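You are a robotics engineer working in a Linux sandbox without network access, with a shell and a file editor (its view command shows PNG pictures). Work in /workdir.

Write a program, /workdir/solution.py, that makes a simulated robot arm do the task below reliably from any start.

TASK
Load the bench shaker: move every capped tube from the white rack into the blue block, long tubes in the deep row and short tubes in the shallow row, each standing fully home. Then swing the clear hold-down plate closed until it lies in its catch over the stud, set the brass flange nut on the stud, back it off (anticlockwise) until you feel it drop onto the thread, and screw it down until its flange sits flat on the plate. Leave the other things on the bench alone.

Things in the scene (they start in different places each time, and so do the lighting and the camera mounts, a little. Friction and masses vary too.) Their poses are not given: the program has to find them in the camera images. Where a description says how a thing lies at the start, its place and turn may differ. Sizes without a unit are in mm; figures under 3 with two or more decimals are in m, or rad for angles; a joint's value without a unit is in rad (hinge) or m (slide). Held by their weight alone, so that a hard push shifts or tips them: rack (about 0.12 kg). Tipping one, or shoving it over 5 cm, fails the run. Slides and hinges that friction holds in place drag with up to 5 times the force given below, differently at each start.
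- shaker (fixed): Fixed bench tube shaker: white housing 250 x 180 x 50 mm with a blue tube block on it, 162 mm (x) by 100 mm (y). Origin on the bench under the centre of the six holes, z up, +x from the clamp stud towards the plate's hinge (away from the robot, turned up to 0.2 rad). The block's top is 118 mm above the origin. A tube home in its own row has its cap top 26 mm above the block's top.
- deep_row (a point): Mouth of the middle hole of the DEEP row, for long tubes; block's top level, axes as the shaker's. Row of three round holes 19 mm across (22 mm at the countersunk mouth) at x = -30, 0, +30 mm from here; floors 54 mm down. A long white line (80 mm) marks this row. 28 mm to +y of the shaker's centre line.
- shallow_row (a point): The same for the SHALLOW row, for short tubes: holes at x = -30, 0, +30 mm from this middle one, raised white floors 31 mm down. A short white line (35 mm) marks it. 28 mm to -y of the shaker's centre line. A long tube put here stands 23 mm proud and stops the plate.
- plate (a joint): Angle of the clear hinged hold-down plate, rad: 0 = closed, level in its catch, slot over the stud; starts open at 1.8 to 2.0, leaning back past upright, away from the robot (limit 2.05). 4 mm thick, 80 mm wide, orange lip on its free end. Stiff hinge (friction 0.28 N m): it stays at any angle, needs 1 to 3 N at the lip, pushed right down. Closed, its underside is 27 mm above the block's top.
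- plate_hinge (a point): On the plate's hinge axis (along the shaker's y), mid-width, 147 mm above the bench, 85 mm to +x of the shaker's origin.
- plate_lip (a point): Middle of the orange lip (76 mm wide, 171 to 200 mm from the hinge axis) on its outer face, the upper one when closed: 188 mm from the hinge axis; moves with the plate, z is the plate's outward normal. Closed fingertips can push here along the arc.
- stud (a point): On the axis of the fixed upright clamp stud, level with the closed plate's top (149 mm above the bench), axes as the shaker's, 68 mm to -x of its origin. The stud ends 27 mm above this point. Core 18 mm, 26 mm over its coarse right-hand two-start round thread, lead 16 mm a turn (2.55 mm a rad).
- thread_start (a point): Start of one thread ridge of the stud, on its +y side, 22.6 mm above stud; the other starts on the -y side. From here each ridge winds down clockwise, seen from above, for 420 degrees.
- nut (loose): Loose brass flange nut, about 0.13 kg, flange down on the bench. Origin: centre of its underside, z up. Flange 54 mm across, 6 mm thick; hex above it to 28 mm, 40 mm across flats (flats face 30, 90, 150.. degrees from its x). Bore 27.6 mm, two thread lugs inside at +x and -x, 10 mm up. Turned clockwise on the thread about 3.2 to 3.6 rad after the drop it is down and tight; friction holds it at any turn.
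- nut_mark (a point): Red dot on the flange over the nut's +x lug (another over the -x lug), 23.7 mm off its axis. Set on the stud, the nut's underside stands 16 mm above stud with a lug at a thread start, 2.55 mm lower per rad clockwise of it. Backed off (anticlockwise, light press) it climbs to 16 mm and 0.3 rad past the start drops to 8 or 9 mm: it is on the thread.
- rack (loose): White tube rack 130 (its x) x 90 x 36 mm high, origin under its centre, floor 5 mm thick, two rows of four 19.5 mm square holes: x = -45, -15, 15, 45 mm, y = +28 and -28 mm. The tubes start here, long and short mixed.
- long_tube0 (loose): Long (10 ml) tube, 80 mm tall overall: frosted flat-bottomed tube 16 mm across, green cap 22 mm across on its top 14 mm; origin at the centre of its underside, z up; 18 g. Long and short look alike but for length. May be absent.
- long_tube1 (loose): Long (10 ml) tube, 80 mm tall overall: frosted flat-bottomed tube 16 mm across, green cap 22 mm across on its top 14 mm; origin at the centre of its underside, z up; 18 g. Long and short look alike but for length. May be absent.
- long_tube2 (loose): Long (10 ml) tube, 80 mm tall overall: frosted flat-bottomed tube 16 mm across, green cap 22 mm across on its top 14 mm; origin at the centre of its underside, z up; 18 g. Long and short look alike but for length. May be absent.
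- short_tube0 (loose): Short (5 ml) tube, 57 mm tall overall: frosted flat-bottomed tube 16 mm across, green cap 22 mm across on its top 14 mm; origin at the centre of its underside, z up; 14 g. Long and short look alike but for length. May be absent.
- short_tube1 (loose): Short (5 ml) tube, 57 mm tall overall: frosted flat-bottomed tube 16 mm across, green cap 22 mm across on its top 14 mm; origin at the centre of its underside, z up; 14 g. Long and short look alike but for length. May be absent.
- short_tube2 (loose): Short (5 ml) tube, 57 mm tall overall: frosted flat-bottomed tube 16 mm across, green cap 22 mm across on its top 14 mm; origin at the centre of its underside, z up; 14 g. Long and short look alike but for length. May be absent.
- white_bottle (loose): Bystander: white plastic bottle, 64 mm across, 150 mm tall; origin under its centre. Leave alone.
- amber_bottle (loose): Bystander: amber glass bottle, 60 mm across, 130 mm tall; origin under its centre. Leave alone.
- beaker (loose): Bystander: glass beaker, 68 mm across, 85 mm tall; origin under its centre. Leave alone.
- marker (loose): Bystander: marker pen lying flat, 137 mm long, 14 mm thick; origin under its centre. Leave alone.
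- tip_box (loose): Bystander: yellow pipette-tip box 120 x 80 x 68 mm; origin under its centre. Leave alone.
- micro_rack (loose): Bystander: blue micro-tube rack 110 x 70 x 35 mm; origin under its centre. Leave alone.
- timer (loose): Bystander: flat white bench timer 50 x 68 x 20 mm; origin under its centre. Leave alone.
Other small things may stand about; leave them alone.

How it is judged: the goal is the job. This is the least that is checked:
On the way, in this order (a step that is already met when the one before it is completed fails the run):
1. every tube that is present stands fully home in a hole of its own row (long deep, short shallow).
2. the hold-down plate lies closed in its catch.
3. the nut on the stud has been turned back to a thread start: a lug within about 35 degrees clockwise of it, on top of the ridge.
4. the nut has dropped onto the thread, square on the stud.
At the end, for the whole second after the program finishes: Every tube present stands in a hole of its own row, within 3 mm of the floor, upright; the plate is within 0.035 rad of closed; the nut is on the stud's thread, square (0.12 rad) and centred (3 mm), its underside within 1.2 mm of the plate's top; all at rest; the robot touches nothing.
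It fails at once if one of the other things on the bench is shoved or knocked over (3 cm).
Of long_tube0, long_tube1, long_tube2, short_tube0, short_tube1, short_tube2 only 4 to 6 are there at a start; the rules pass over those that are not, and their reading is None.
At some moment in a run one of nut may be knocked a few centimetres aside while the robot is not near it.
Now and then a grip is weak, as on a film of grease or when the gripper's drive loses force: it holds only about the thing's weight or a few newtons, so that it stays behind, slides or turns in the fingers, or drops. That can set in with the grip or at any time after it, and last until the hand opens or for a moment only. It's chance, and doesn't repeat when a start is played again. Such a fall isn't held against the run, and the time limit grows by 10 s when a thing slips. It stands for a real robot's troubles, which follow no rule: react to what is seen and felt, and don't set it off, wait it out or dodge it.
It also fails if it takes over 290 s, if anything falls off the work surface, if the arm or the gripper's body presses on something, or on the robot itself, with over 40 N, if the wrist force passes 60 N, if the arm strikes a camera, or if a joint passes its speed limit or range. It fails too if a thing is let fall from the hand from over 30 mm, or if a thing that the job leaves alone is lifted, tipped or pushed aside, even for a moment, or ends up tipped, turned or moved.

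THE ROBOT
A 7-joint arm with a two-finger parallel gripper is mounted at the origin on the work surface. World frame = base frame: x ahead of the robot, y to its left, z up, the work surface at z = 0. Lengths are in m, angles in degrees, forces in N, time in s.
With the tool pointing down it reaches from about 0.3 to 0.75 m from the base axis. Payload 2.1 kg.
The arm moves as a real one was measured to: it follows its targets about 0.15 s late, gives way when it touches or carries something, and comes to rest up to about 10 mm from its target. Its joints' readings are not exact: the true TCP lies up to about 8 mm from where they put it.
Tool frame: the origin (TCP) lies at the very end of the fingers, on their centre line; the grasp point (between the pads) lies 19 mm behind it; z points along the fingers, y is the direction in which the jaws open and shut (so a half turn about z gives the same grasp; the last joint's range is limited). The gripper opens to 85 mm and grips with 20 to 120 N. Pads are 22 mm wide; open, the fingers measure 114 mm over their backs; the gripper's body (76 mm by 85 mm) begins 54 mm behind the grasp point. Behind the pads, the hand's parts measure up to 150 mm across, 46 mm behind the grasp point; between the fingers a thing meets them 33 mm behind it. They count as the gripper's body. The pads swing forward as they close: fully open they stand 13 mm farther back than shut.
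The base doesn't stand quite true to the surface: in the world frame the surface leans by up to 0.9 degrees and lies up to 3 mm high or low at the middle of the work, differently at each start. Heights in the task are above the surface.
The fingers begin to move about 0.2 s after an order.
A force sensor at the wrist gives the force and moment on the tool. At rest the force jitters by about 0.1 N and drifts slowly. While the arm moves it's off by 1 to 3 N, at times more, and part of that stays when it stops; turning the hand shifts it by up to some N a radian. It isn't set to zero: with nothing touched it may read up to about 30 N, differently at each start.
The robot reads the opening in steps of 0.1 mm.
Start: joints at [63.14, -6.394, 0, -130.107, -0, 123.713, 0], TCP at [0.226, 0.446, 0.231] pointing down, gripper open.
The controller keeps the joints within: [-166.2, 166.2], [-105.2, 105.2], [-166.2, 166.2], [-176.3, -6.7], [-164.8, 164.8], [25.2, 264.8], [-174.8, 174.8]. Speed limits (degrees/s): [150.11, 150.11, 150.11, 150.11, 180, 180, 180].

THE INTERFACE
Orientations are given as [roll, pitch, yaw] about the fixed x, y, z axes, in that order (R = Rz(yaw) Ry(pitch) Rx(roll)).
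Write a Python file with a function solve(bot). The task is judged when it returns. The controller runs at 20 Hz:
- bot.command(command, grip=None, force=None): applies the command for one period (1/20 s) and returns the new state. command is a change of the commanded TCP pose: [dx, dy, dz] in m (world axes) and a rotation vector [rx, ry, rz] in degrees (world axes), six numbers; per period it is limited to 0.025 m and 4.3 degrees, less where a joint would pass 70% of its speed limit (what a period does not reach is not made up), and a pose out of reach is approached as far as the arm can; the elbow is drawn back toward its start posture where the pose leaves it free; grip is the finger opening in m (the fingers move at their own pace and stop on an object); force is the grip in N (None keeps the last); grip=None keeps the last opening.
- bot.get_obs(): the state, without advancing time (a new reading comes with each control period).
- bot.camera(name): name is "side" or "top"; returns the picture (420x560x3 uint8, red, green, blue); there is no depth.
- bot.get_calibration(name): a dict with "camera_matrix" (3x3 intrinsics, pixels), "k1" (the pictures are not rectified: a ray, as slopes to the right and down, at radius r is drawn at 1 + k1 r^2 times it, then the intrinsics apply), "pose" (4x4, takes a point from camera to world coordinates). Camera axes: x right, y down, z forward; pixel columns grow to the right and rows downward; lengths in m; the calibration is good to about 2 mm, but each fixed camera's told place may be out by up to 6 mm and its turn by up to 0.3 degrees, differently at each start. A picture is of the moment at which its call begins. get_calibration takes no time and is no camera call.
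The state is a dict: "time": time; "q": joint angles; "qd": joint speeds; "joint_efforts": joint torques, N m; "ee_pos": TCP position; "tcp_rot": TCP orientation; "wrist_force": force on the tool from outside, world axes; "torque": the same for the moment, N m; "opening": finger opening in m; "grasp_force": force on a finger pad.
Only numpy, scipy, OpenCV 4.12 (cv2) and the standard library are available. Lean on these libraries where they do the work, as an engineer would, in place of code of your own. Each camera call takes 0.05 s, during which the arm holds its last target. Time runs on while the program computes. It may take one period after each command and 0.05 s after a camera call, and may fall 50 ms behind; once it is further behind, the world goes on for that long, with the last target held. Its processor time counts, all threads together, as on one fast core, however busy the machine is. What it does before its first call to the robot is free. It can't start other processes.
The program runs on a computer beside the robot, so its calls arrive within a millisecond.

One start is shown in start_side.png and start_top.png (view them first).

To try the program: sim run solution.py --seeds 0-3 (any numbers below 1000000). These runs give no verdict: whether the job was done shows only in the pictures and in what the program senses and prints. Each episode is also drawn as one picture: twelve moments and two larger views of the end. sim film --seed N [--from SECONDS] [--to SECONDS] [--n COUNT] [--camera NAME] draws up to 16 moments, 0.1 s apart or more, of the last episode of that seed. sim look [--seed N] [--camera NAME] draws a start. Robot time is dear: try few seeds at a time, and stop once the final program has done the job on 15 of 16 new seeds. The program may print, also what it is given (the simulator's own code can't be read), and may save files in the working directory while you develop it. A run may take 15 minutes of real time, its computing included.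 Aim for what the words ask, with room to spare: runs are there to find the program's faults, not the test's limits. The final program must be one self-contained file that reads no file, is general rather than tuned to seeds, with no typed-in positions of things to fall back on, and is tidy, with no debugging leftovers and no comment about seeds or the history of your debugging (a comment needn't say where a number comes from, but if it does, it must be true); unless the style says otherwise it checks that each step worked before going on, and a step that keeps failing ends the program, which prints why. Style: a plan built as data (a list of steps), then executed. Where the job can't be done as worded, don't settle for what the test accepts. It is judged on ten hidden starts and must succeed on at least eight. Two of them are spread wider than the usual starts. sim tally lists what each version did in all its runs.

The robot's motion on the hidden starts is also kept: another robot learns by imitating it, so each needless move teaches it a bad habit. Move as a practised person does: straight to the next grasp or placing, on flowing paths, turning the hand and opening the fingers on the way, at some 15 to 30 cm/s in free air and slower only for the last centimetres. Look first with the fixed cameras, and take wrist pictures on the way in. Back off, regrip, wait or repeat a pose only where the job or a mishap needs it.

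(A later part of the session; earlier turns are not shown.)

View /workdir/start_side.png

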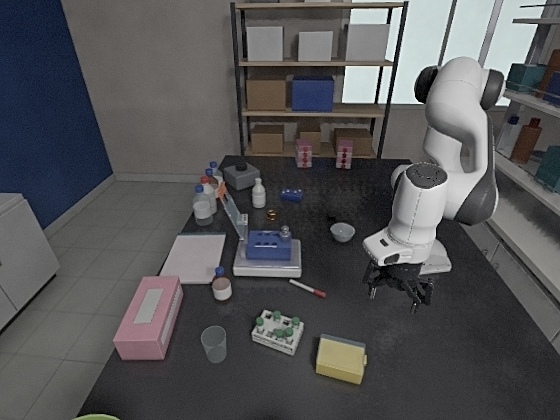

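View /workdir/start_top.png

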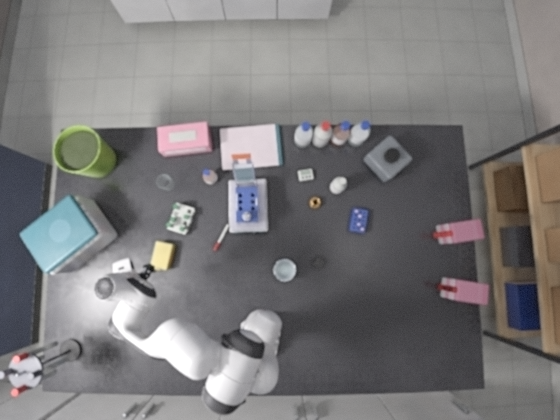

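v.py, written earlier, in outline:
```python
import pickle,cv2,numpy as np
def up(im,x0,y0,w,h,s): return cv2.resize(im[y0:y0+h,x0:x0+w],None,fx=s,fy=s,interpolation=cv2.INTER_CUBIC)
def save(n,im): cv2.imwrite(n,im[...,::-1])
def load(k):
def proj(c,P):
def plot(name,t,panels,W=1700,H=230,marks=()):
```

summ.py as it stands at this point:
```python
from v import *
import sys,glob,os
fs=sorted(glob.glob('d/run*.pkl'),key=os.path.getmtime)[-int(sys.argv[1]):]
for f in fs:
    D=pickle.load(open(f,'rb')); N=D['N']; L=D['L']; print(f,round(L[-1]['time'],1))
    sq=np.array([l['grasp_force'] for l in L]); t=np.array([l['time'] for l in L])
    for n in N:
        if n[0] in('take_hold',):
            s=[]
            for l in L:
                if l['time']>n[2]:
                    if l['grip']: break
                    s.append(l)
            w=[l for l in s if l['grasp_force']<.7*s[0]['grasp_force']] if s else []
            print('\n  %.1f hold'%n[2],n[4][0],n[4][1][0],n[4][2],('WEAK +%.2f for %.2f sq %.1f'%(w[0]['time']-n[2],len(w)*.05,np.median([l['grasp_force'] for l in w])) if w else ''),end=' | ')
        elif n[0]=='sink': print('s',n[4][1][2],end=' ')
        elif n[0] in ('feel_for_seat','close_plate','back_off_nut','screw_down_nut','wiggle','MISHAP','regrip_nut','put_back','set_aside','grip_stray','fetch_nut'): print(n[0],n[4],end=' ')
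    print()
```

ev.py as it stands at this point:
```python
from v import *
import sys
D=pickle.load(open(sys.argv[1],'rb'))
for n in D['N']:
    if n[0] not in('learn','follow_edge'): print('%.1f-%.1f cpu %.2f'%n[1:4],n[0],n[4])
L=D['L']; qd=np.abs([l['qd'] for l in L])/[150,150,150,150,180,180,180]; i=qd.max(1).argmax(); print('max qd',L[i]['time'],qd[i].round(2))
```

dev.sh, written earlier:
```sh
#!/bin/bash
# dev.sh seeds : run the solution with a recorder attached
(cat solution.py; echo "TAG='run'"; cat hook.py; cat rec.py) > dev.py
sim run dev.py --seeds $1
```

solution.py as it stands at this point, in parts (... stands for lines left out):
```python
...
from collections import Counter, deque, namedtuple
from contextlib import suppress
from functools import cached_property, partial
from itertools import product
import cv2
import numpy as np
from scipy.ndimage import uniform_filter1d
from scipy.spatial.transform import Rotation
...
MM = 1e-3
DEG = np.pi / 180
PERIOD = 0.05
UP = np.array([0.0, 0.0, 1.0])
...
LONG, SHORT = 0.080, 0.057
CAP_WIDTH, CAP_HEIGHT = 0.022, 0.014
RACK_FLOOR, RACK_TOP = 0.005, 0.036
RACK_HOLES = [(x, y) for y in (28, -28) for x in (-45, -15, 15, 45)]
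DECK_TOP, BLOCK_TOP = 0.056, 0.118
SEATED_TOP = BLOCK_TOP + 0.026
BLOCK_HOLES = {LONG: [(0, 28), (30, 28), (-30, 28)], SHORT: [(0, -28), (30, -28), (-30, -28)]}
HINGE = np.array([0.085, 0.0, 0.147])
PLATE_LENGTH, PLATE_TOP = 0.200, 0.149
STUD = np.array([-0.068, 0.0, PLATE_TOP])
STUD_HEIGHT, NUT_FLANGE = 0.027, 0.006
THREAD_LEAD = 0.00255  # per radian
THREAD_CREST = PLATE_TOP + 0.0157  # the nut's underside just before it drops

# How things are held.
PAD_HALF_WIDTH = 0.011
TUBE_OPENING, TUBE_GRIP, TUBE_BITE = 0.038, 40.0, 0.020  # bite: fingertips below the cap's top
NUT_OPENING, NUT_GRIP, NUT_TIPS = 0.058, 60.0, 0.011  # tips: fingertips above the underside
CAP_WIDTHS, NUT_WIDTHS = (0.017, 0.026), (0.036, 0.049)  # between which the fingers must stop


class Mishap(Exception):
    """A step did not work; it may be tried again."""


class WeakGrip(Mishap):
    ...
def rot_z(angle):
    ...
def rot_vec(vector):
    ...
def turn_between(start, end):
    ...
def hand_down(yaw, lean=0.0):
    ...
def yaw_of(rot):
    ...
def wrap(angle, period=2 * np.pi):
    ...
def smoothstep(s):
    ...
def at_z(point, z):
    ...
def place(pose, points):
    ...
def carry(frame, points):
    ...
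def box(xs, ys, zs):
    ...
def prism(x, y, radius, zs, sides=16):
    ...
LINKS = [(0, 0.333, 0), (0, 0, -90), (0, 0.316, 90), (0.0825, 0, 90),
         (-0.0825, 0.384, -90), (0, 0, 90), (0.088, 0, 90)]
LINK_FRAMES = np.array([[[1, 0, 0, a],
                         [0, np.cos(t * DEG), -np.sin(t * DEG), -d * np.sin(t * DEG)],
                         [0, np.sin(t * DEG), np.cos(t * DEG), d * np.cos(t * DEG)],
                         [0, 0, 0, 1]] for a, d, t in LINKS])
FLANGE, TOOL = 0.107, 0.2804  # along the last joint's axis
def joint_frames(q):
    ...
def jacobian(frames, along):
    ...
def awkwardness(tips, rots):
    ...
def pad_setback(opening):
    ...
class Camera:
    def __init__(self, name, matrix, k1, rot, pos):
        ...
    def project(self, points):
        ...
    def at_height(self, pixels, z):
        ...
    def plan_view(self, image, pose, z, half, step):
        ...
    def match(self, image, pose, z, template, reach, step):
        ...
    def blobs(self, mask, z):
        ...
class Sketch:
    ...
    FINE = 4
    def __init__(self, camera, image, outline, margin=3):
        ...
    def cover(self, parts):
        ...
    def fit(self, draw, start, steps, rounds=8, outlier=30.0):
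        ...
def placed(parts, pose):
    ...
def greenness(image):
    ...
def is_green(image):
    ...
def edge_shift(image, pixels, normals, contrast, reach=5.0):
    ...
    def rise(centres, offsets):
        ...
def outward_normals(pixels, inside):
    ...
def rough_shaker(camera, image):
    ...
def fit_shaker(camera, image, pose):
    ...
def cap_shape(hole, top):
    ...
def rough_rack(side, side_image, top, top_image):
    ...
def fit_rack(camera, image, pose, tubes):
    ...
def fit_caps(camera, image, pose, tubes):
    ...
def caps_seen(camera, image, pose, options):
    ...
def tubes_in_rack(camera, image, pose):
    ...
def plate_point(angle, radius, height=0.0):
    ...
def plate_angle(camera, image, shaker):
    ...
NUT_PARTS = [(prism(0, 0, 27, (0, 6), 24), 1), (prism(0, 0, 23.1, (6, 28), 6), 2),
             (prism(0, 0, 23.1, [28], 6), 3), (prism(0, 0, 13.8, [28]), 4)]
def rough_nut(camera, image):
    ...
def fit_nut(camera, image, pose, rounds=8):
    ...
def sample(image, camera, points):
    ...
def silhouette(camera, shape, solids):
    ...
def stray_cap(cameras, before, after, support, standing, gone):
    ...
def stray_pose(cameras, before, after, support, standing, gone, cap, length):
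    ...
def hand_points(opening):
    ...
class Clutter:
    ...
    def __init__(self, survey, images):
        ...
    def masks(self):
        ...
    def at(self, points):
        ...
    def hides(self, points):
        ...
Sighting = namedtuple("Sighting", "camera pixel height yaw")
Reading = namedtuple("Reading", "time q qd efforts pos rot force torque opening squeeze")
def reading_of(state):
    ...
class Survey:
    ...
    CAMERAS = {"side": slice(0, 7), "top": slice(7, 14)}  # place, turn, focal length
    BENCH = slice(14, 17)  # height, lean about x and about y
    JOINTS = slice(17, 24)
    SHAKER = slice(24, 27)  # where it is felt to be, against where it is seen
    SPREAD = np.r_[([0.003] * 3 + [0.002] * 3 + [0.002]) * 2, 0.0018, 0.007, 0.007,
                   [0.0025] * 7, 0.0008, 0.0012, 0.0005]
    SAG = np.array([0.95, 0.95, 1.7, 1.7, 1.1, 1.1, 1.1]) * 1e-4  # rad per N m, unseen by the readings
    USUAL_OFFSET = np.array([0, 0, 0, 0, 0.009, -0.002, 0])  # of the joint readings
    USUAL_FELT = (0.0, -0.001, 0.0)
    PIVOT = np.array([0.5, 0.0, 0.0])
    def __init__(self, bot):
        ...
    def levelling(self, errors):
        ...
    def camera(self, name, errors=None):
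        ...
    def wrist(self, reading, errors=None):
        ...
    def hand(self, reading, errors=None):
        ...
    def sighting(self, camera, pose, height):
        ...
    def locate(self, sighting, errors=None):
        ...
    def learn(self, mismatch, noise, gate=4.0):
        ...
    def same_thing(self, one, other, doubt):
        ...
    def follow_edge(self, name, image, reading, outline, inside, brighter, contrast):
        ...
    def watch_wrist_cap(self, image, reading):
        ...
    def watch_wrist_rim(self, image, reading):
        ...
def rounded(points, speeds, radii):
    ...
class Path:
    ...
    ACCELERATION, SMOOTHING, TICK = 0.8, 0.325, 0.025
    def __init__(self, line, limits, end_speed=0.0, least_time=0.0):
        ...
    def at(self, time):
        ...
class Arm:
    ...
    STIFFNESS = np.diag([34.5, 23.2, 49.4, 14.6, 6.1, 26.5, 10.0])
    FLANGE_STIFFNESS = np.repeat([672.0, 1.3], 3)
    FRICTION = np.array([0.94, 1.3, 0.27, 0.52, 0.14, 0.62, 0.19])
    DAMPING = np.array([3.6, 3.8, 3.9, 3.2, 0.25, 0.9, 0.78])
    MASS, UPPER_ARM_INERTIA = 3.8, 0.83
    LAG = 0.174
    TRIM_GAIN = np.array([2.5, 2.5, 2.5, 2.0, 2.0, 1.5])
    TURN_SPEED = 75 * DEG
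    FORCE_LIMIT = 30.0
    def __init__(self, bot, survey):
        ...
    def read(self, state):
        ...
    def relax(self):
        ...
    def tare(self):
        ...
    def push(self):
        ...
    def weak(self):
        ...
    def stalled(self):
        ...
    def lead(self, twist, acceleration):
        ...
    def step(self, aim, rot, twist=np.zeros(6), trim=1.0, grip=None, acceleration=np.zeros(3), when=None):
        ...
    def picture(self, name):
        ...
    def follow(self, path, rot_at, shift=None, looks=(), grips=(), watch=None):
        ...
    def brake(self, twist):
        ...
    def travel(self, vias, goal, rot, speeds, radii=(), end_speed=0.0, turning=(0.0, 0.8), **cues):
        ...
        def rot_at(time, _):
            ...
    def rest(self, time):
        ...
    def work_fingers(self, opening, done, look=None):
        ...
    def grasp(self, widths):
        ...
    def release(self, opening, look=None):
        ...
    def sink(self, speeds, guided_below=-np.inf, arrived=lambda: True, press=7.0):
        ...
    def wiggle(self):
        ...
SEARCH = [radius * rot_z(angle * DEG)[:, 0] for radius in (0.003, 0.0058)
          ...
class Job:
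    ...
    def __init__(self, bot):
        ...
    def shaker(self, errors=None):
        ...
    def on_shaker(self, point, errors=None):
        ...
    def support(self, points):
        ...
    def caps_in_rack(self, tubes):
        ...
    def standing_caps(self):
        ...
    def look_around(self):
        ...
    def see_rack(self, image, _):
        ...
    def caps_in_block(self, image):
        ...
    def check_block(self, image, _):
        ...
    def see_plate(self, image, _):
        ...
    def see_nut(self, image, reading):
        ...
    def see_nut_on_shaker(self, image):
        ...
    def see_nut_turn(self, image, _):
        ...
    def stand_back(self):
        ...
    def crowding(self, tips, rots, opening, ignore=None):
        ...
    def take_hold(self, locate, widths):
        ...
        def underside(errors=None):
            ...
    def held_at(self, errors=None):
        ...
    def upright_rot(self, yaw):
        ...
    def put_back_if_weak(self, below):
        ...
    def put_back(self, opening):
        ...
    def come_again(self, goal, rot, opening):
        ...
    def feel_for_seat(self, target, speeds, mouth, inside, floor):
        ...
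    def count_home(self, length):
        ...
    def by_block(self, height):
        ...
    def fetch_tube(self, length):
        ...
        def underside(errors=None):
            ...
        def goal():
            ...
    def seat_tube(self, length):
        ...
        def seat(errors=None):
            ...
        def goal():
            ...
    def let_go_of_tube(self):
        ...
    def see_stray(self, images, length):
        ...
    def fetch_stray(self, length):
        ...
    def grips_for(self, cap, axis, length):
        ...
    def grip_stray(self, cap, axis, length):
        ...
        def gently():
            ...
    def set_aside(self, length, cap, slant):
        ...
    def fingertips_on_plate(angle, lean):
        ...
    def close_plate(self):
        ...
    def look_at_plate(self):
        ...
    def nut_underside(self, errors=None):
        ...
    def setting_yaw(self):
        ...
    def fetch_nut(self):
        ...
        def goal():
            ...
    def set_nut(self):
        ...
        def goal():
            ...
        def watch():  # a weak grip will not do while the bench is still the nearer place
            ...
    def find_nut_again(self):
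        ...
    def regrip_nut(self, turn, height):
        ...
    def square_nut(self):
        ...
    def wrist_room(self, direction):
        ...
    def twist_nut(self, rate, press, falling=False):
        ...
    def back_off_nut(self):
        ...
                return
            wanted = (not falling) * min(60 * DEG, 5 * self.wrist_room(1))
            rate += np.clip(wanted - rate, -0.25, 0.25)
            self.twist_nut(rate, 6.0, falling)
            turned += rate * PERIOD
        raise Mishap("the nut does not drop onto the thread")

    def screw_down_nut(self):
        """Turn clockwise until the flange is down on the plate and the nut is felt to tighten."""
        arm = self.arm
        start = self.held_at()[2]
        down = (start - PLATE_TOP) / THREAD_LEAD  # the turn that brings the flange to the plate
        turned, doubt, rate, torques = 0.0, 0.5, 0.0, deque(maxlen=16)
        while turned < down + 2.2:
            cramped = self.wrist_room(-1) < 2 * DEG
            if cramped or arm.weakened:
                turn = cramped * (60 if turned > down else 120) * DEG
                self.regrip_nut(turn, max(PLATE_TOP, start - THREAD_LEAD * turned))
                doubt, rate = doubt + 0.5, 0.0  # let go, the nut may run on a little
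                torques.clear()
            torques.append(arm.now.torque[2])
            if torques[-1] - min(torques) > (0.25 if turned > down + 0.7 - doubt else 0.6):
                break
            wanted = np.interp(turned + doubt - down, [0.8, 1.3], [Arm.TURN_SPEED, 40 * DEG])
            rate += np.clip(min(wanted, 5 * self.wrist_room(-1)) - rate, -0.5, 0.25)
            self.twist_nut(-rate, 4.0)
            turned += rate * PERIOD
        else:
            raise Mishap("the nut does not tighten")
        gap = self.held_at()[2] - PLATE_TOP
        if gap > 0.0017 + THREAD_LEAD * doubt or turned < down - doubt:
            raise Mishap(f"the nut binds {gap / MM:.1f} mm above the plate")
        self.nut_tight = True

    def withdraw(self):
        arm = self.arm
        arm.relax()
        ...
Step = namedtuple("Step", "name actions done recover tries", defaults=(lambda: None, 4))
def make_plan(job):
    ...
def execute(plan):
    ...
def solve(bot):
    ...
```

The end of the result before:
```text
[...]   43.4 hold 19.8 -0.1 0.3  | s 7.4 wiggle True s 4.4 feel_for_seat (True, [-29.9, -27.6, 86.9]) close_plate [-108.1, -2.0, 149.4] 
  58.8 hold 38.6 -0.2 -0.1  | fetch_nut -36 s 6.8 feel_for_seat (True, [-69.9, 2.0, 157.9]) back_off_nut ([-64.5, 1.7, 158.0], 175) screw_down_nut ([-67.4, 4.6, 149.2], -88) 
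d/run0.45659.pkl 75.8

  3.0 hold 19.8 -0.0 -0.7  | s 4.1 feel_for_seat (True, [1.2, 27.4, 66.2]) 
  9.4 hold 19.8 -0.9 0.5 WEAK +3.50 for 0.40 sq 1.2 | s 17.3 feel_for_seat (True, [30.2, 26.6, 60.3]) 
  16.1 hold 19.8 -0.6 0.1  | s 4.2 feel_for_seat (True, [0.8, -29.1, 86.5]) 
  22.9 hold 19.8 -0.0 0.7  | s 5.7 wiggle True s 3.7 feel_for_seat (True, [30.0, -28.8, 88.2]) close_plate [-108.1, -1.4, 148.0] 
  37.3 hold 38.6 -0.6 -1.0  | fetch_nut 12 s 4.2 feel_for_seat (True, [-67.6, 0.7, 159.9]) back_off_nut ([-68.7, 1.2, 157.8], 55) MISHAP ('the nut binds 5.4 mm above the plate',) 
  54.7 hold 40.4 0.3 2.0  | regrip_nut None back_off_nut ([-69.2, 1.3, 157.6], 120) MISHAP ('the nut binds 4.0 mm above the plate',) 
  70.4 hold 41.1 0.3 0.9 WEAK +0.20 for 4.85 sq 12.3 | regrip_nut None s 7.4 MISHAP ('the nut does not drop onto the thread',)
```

```bash
cd /workdir && python3 - <<'E'
from v import *
D=pickle.load(open('d/run0.45659.pkl','rb'))
L=[l for l in D['L'] if 40<l['time']<64]; g=lambda k:np.array([l[k] for l in L]); t=g('time'); p=g('pos')*1e3
plot('d/a0.png',t,[('z-161, yaw/20',np.c_[p[:,2]-161,np.degrees(np.unwrap(g('yaw')))/20]),('xy',p[:,:2]-p[34,:2]),('F, open-39',np.c_[np.clip(g('wrist_force')-g('zero'),-12,12),np.clip(g('opening')*1e3-39,-3,8)]),('T',g('torque')-g('torque')[0])],H=240)
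for l in D['L']:
    if 44.2<l['time']<45.6: print('%.2f'%l['time'],round(l['yaw']*57.3),np.round(l['torque'],2),np.round(l['wrist_force'],1),np.round(l['joint_efforts'][6],2))
E
```

View /workdir/d/a0.png

```text
44.22 49 [ 0.26  0.6  -0.69] [  7.7 -12.2  -0.5] 0.47
44.27 46 [ 0.35  0.63 -0.69] [  7.2 -11.8  -0.7] 0.44
44.32 42 [ 0.4   0.68 -0.67] [  6.7 -11.8   0.3] 0.48
44.37 38 [ 0.46  0.64 -0.66] [  6.8 -12.    0.2] 0.47
44.42 35 [ 0.59  0.66 -0.64] [  7.6 -10.8   0.7] 0.47
44.47 31 [ 0.55  0.68 -0.62] [  6.4 -11.1   0.6] 0.48
44.52 27 [ 0.55  0.68 -0.62] [  6.8 -11.7  -0.1] 0.41
44.57 24 [ 0.67  0.67 -0.58] [  7.2 -12.1   0.4] 0.45
44.62 20 [ 0.67  0.52 -0.56] [  8.4 -12.   -0.1] 0.45
44.67 16 [ 0.79  0.49 -0.53] [  7.9 -12.4  -1. ] 0.47
44.72 12 [ 0.8   0.47 -0.48] [  7.7 -11.4  -1.3] 0.44
44.77 9 [ 0.81  0.45 -0.46] [  7.9 -11.5  -2. ] 0.45
44.82 5 [ 0.86  0.46 -0.42] [  8.8 -11.8  -1.3] 0.45
44.87 1 [ 0.91  0.4  -0.37] [  8.6 -11.   -1.4] 0.44
44.92 -3 [ 0.97  0.27 -0.34] [  8.7 -10.6  -2.1] 0.47
44.97 -6 [ 1.08  0.26 -0.29] [  9.8 -10.5  -1.8] 0.43
45.02 -10 [ 1.04  0.27 -0.25] [  9.4 -11.   -2. ] 0.47
45.07 -14 [ 1.1   0.22 -0.22] [  9.5 -10.5  -1.8] 0.44
45.12 -18 [ 1.14  0.18 -0.16] [  9.9 -10.1  -0.9] 0.44
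45.17 -21 [ 1.16  0.08 -0.11] [  9.7 -11.1  -1.6] 0.44
45.22 -25 [ 1.36  0.04 -0.05] [  9.7 -10.6  -1.3] 0.45
45.27 -29 [ 1.25  0.03 -0.01] [ 10.5 -10.2  -0.5] 0.45
45.32 -33 [ 1.32 -0.06  0.03] [ 10.1 -10.3  -1.6] 0.48
45.37 -36 [ 1.12 -0.09  0.06] [  9.8 -11.8  -1.9] -0.39
45.42 -40 [ 1.05 -0.08  0.08] [  9.9 -11.7  -2.3] -0.21
45.47 -41 [1.01 0.43 0.05] [  8.  -11.3   0.3] -0.86
45.52 -40 [1.01 0.75 0.01] [  7.7 -11.    2.9] -0.79
45.57 -39 [ 1.02  0.6  -0.  ] [  7.6 -11.6   2.2] -0.55
```

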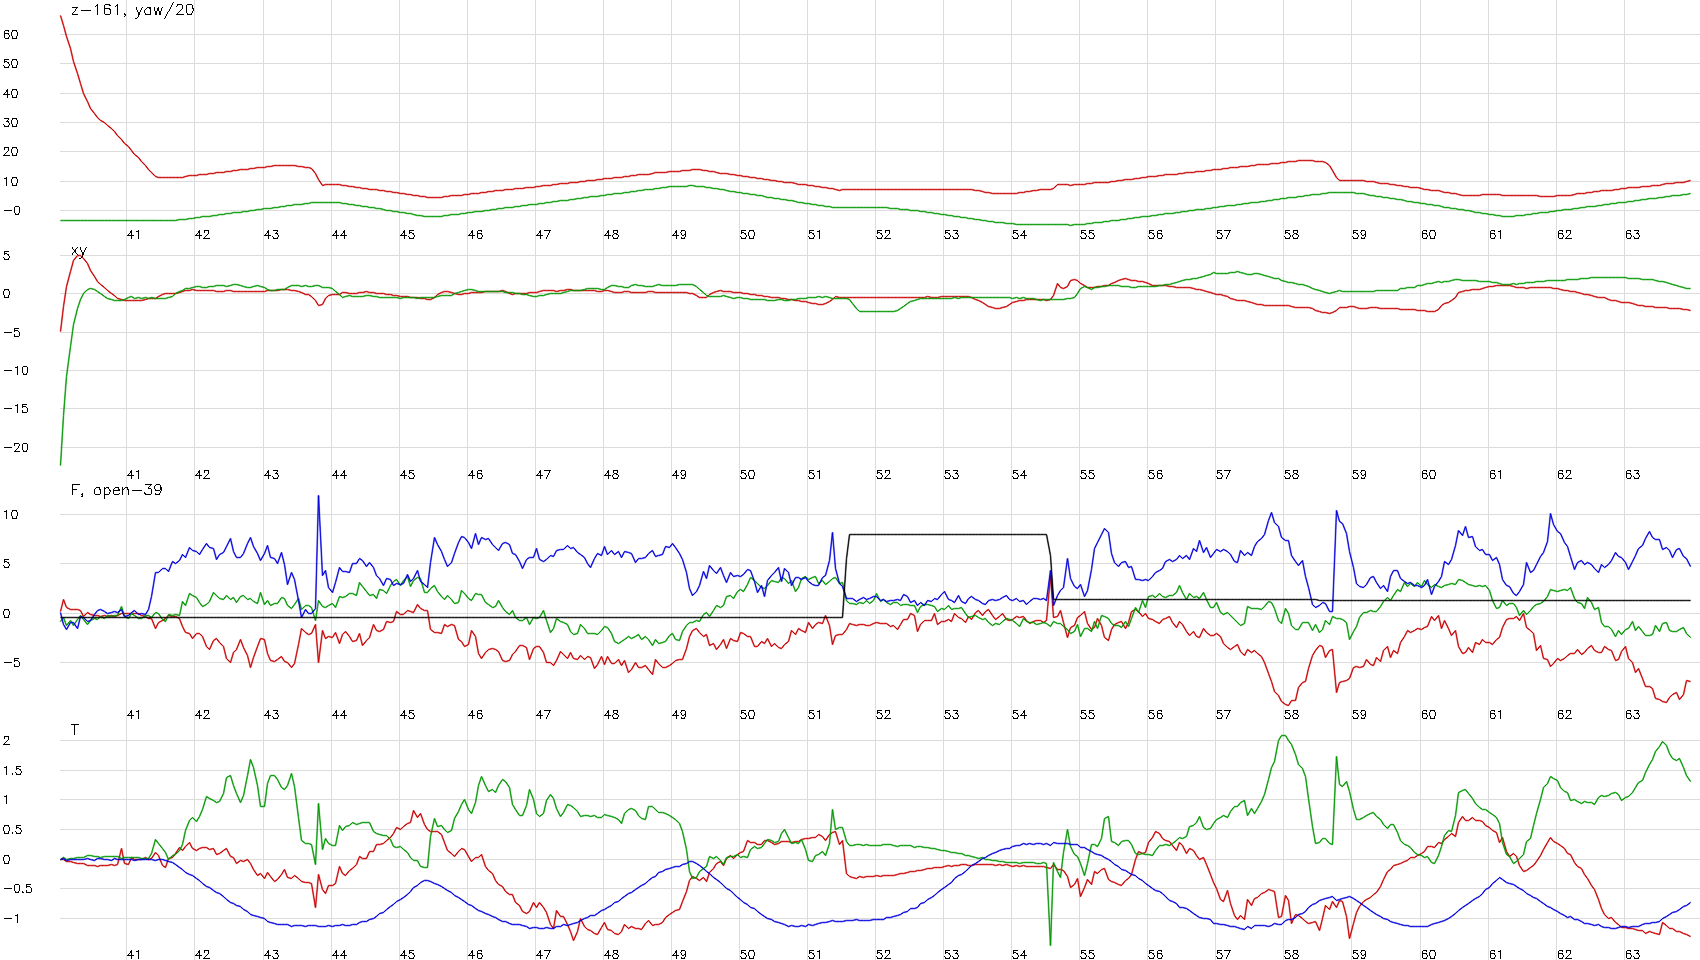

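```bash
cd /workdir && python3 - <<'E'
from v import *
import glob
pan=[]
for f in ['d/run5.pkl','d/run6.pkl','d/run7.pkl','d/run8.pkl','d/run9.pkl','d/run10.pkl','d/run0.43634.pkl','d/run0.46324.pkl','d/run0.46507.pkl','d/nut8.pkl']:
    D=pickle.load(open(f,'rb')); n=[n for n in D['N'] if n[0]=='screw_down_nut'][0]
    L=[l for l in D['L'] if n[1]<l['time']<n[2]+.3]; g=lambda k:np.array([l[k] for l in L]); t=g('time')
    plot('d/n.png',t,[(f+' effort7, Tz, z/10',np.c_[np.clip(g('joint_efforts')[:,6],-.2,1.5),np.clip(g('torque')[:,2]-g('torque')[0,2],-.2,1.5),(g('pos')[:,2]-g('pos')[-8,2])*100])],H=400)
    pan.append(cv2.resize(cv2.imread('d/n.png'),None,fx=.5,fy=.55,interpolation=cv2.INTER_AREA))
cv2.imwrite('d/a0.png',np.vstack([np.hstack(pan[i:i+2]) for i in range(0,10,2)]))
E
```

View /workdir/d/a0.png

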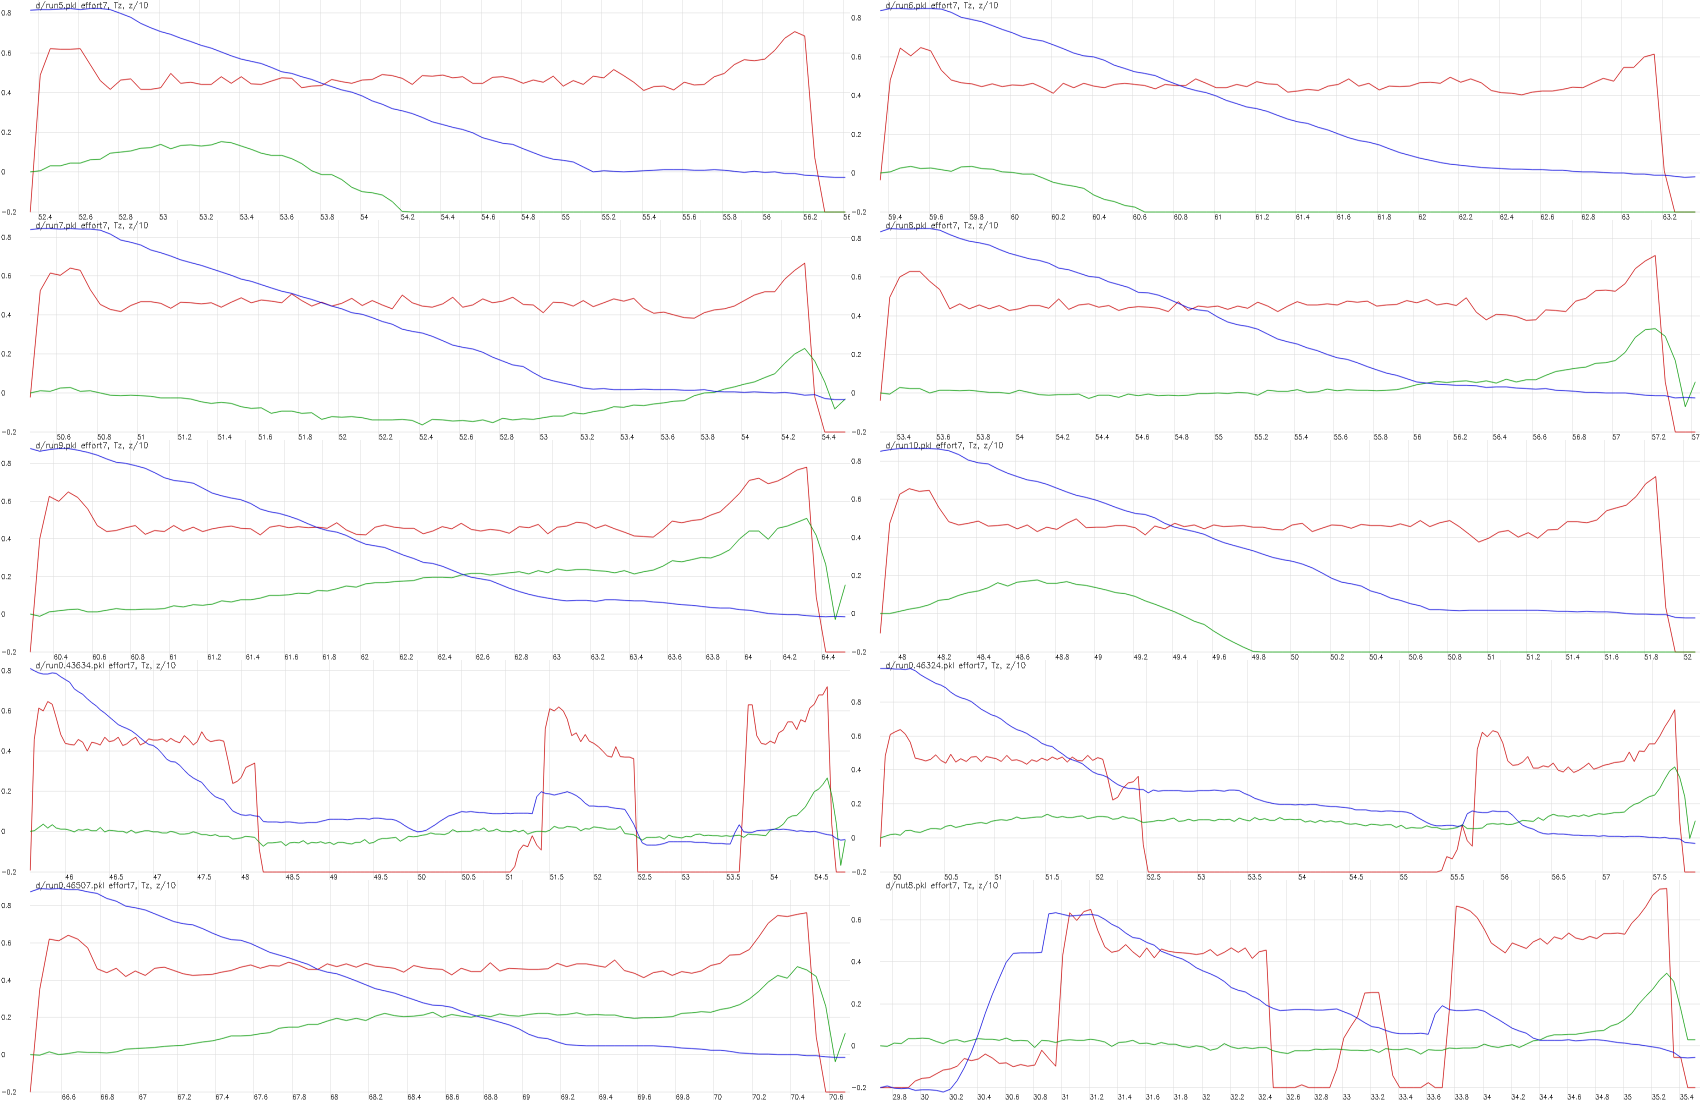

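```bash
cd /workdir && python3 - <<'E'
s=open('solution.py').read()
def between(a,b,new):
    global s
    i=s.index(a); j=s.index(b,i); s=s[:i]+new+s[j:]
between("    def screw_down_nut(","        else:\n            raise Mishap(\"the nut does not tighten\")",'''    def screw_down_nut(self):
        """Turn clockwise until the flange is down on the plate and the nut is felt to tighten.

        That is felt in the last joint's torque, as the wrist sensor's moment drifts with the hand's turn.
        """
        arm = self.arm
        start = self.held_at()[2]
        down = (start - PLATE_TOP) / THREAD_LEAD  # the turn that brings the flange to the plate
        turned, doubt, rate, stroke, weak = 0.0, 0.5, 0.0, 0.0, 0.0
        while turned < down + 2.2:
            cramped = self.wrist_room(-1) < 2 * DEG
            stroke, weak = stroke + PERIOD, (weak + PERIOD) * arm.weak
            if cramped or weak > 0.5:
                turn = cramped * (60 if turned > down else 120) * DEG
                self.regrip_nut(turn, max(PLATE_TOP, start - THREAD_LEAD * turned))
                rate = stroke = weak = 0.0
                doubt += 0.5  # let go, the nut may run on a little
            steady = stroke > 0.5 and turned > down - doubt
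            if arm.now.efforts[6] > (SNUG_TORQUE if steady else JAM_TORQUE):
                break
            wanted = np.interp(turned + doubt - down, [0.8, 1.3], [Arm.TURN_SPEED, 40 * DEG])
            rate += np.clip(min(wanted, 5 * self.wrist_room(-1)) - rate, -0.5, 0.25)
            self.twist_nut(-rate, 4.0)
            turned += rate * PERIOD
''')
a="CAP_WIDTHS, NUT_WIDTHS ="
i=s.index(a); j=s.index("\n",i)+1
s=s[:j]+"SNUG_TORQUE, JAM_TORQUE = 0.68, 1.1  # N m at the last joint, which takes 0.45 to turn freely\n"+s[j:]
open('solution.py','w').write(s)
E
python3 -m pyflakes solution.py; sim run solution.py --seeds 101,200-202
```

```text
seed 101: ran (55.73 s, 0.07 s of it while the program computed)
  peaks (forces smoothed over 0.04 s; joint_speed as a share of its limit): {'wrist_N': 15.22, 'joint_speed': 0.54}
  printed:
    The shaker is loaded and clamped.
seed 200: ran (60.25 s, 0.05 s of it while the program computed)
  peaks (forces smoothed over 0.04 s; joint_speed as a share of its limit): {'wrist_N': 14.83, 'joint_speed': 0.42}
  printed:
    move long tube 3: the grip is weak
    set the nut on the stud: the grip is weak
    The shaker is loaded and clamped.
seed 201: ran (69.63 s, 0.07 s of it while the program computed)
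  peaks (forces smoothed over 0.04 s; joint_speed as a share of its limit): {'wrist_N': 15.26, 'joint_speed': 0.42}
  printed:
    The shaker is loaded and clamped.
seed 202: ran (63.03 s, 0.08 s of it while the program computed)
  peaks (forces smoothed over 0.04 s; joint_speed as a share of its limit): {'wrist_N': 14.86, 'joint_speed': 0.55}
  printed:
    move short tube 3: the grip is weak
    The shaker is loaded and clamped.
seed 101 drawn, picture: /workdir/pics/film_73_101.png
seed 200 drawn, picture: /workdir/pics/film_73_200.png
seed 201 drawn, picture: /workdir/pics/film_73_201.png
seed 202 drawn, picture: /workdir/pics/film_73_202.png
4 run
```

View /workdir/pics/film_73_201.png

```bash
cd /workdir && sim run solution.py --seeds 203-207 | grep -v "printed:"
```

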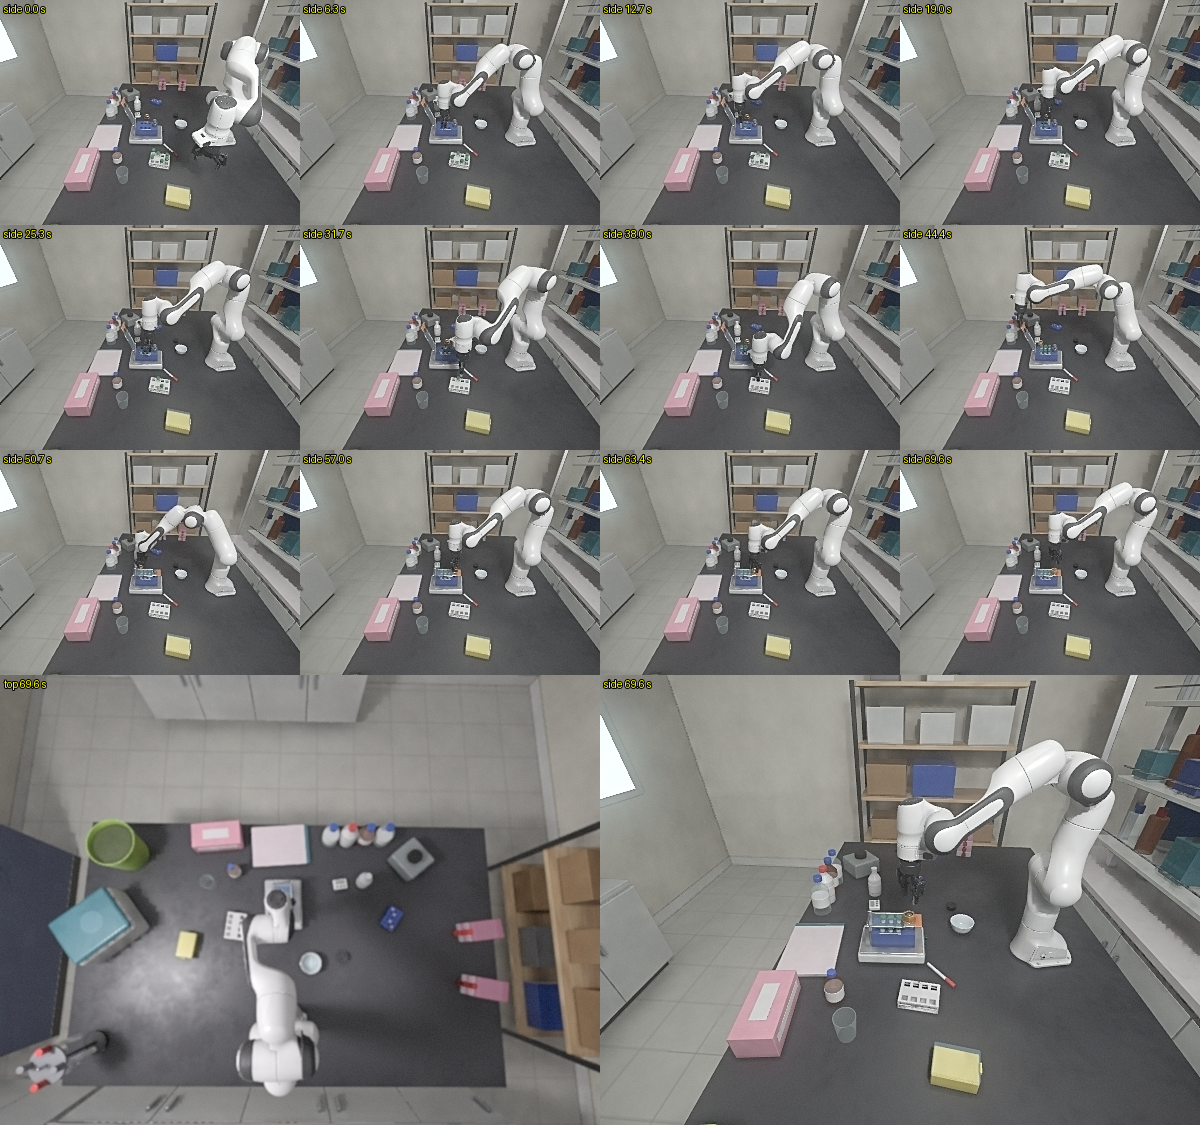

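```text
seed 203: ran (73.57 s, 0.07 s of it while the program computed)
  peaks (forces smoothed over 0.04 s; joint_speed as a share of its limit): {'wrist_N': 14.96, 'joint_speed': 0.53}
    move short tube 2: the grip is weak
    The shaker is loaded and clamped.
seed 204: ran (60.37 s, 0.07 s of it while the program computed)
  peaks (forces smoothed over 0.04 s; joint_speed as a share of its limit): {'wrist_N': 14.99, 'joint_speed': 0.43}
    The shaker is loaded and clamped.
seed 205: ran (85.76 s, 0.11 s of it while the program computed)
  peaks (forces smoothed over 0.04 s; joint_speed as a share of its limit): {'wrist_N': 14.1, 'joint_speed': 0.42}
    The shaker is loaded and clamped.
seed 206: ran (57.47 s, 0.07 s of it while the program computed)
  peaks (forces smoothed over 0.04 s; joint_speed as a share of its limit): {'wrist_N': 14.83, 'joint_speed': 0.42}
    The shaker is loaded and clamped.
seed 207: ran (63.02 s, 0.07 s of it while the program computed)
  peaks (forces smoothed over 0.04 s; joint_speed as a share of its limit): {'wrist_N': 14.99, 'joint_speed': 0.55}
    The shaker is loaded and clamped.
seed 203 drawn, picture: /workdir/pics/film_78_203.png
seed 204 drawn, picture: /workdir/pics/film_78_204.png
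seed 205 drawn, picture: /workdir/pics/film_78_205.png
seed 206 drawn, picture: /workdir/pics/film_78_206.png
seed 207 drawn, picture: /workdir/pics/film_78_207.png
5 run
```

View /workdir/pics/film_78_205.png

```bash
cd /workdir && ./dev.sh 205 | grep -v printed; python3 summ.py 1; f=$(ls -t d/run*.pkl | head -1); python3 ev.py $f | grep -E "fetch|seat_tube|close|set_nut|off|screw|look"
```

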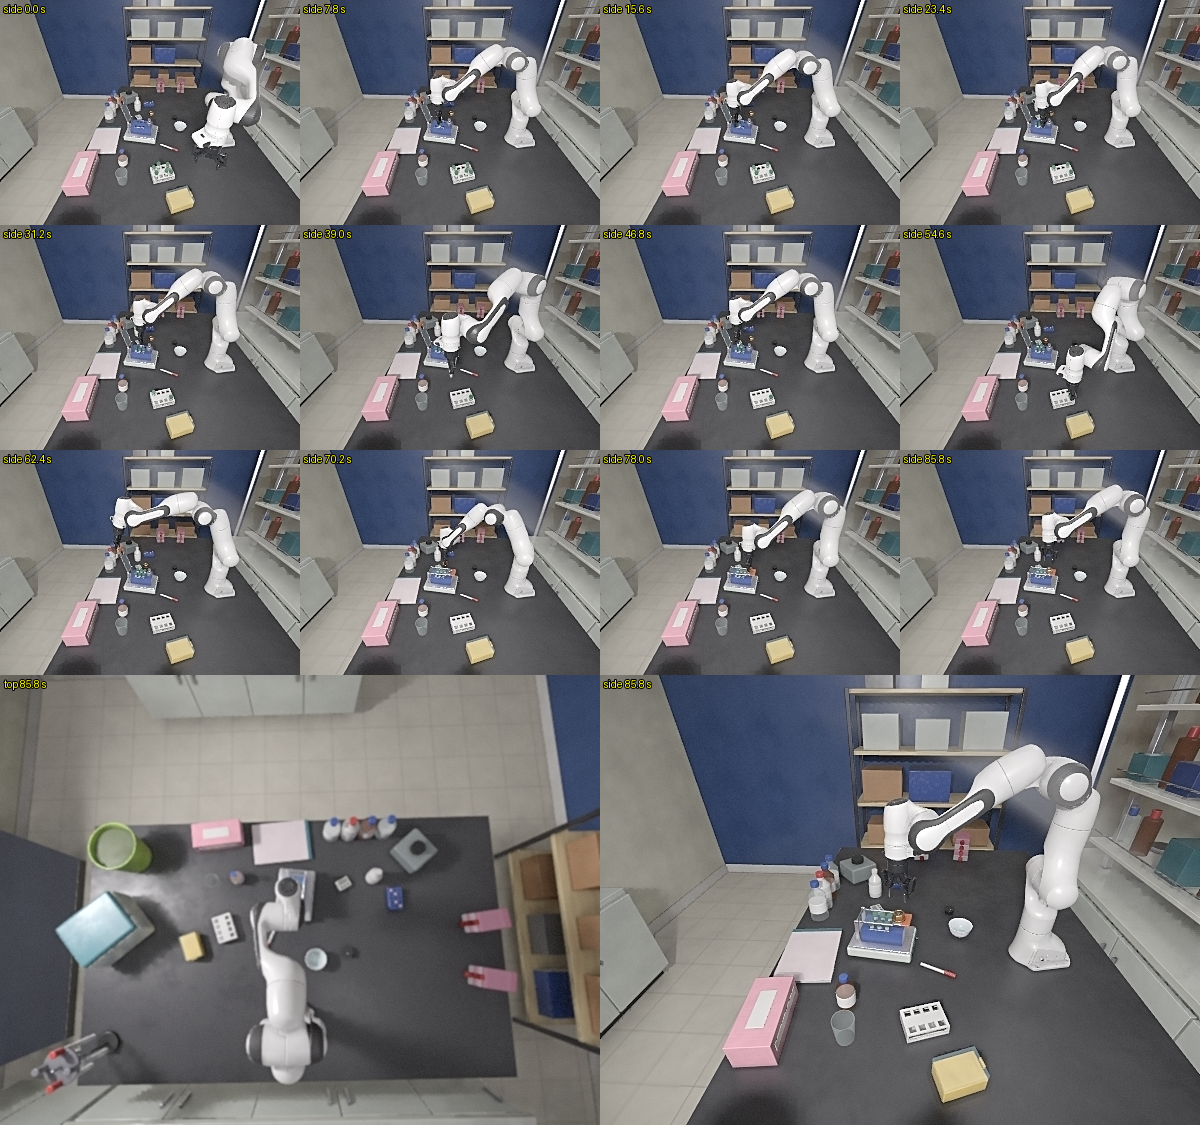

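```text
seed 205: ran (77.63 s, 0.13 s of it while the program computed)
  peaks (forces smoothed over 0.04 s; joint_speed as a share of its limit): {'wrist_N': 14.83, 'joint_speed': 0.42}
      t=28.27 move short tube 1: the grip is weak
    The shaker is loaded and clamped.
    saved d/run0.45832.pkl
seed 205 drawn, picture: /workdir/pics/film_79_205.png
1 run
d/run0.45832.pkl 76.3

  2.6 hold 19.8 -0.1 0.4 WEAK +2.35 for 2.20 sq 14.0 | s 1.8 feel_for_seat (False, [0.7, 28.2, 59.8]) 
  8.4 hold 19.7 -1.2 0.5  | s 3.3 
  12.2 hold 19.8 0.1 0.9  | s 4.0 feel_for_seat (True, [31.3, 27.1, 65.4]) 
  20.3 hold 19.8 -0.6 0.8  | s 8.4 feel_for_seat (True, [-29.6, 28.0, 63.5]) 
  28.0 hold 19.8 0.5 1.4 WEAK +0.20 for 0.55 sq 0.4 | MISHAP ('the grip is weak',) s -0.4 put_back None 
  30.5 hold 19.8 1.8 -0.8  | s 7.3 wiggle True s 3.5 feel_for_seat (True, [-0.8, -28.6, 87.2]) 
  39.0 hold 19.8 -0.3 0.5  | s 4.4 feel_for_seat (True, [30.2, -28.8, 86.8]) 
  47.1 hold 19.8 0.2 0.9  | s 7.5 wiggle False s 6.8 s 10.8 feel_for_seat (True, [-30.2, -26.0, 87.0]) close_plate [-108.2, -1.4, 149.2] 
  64.8 hold 38.6 -0.7 -0.1  | fetch_nut 3 s 4.9 feel_for_seat (True, [-70.1, 1.1, 159.9]) back_off_nut ([-67.8, -1.1, 157.7], 105) screw_down_nut ([-67.1, 2.0, 149.2], -148) 
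0.0-0.2 cpu 0.24 look_around ({(15, -28): 0.08, (-45, -28): 0.057, (45, -28): 0.057, (45, 28): 0.08, (-15, 28): 0.08, (-45, 28): 0.057}, np.float64(1.8766607218291644), [581.4, -15.2, -115.1], [514.8, -331.3, 108.1])
0.2-2.6 cpu 0.21 fetch_tube None
2.6-9.0 cpu 0.51 seat_tube None
9.0-12.2 cpu 0.25 fetch_tube None
12.2-17.0 cpu 0.42 seat_tube None
17.0-20.3 cpu 0.25 fetch_tube None
20.3-25.0 cpu 0.40 seat_tube None
25.0-28.0 cpu 0.22 fetch_tube None
29.0-30.5 cpu 0.09 fetch_tube None
30.5-35.8 cpu 0.43 seat_tube None
35.8-39.0 cpu 0.29 fetch_tube None
39.0-43.5 cpu 0.35 seat_tube None
43.5-47.1 cpu 0.25 fetch_tube None
47.1-55.2 cpu 0.56 seat_tube None
55.2-61.3 cpu 0.42 close_plate [-108.2, -1.4, 149.2]
61.3-64.8 cpu 0.40 fetch_nut 3
64.8-68.8 cpu 0.28 set_nut None
68.8-71.1 cpu 0.16 back_off_nut ([-67.8, -1.1, 157.7], 105)
71.1-75.0 cpu 0.20 screw_down_nut ([-67.1, 2.0, 149.2], -148)
```

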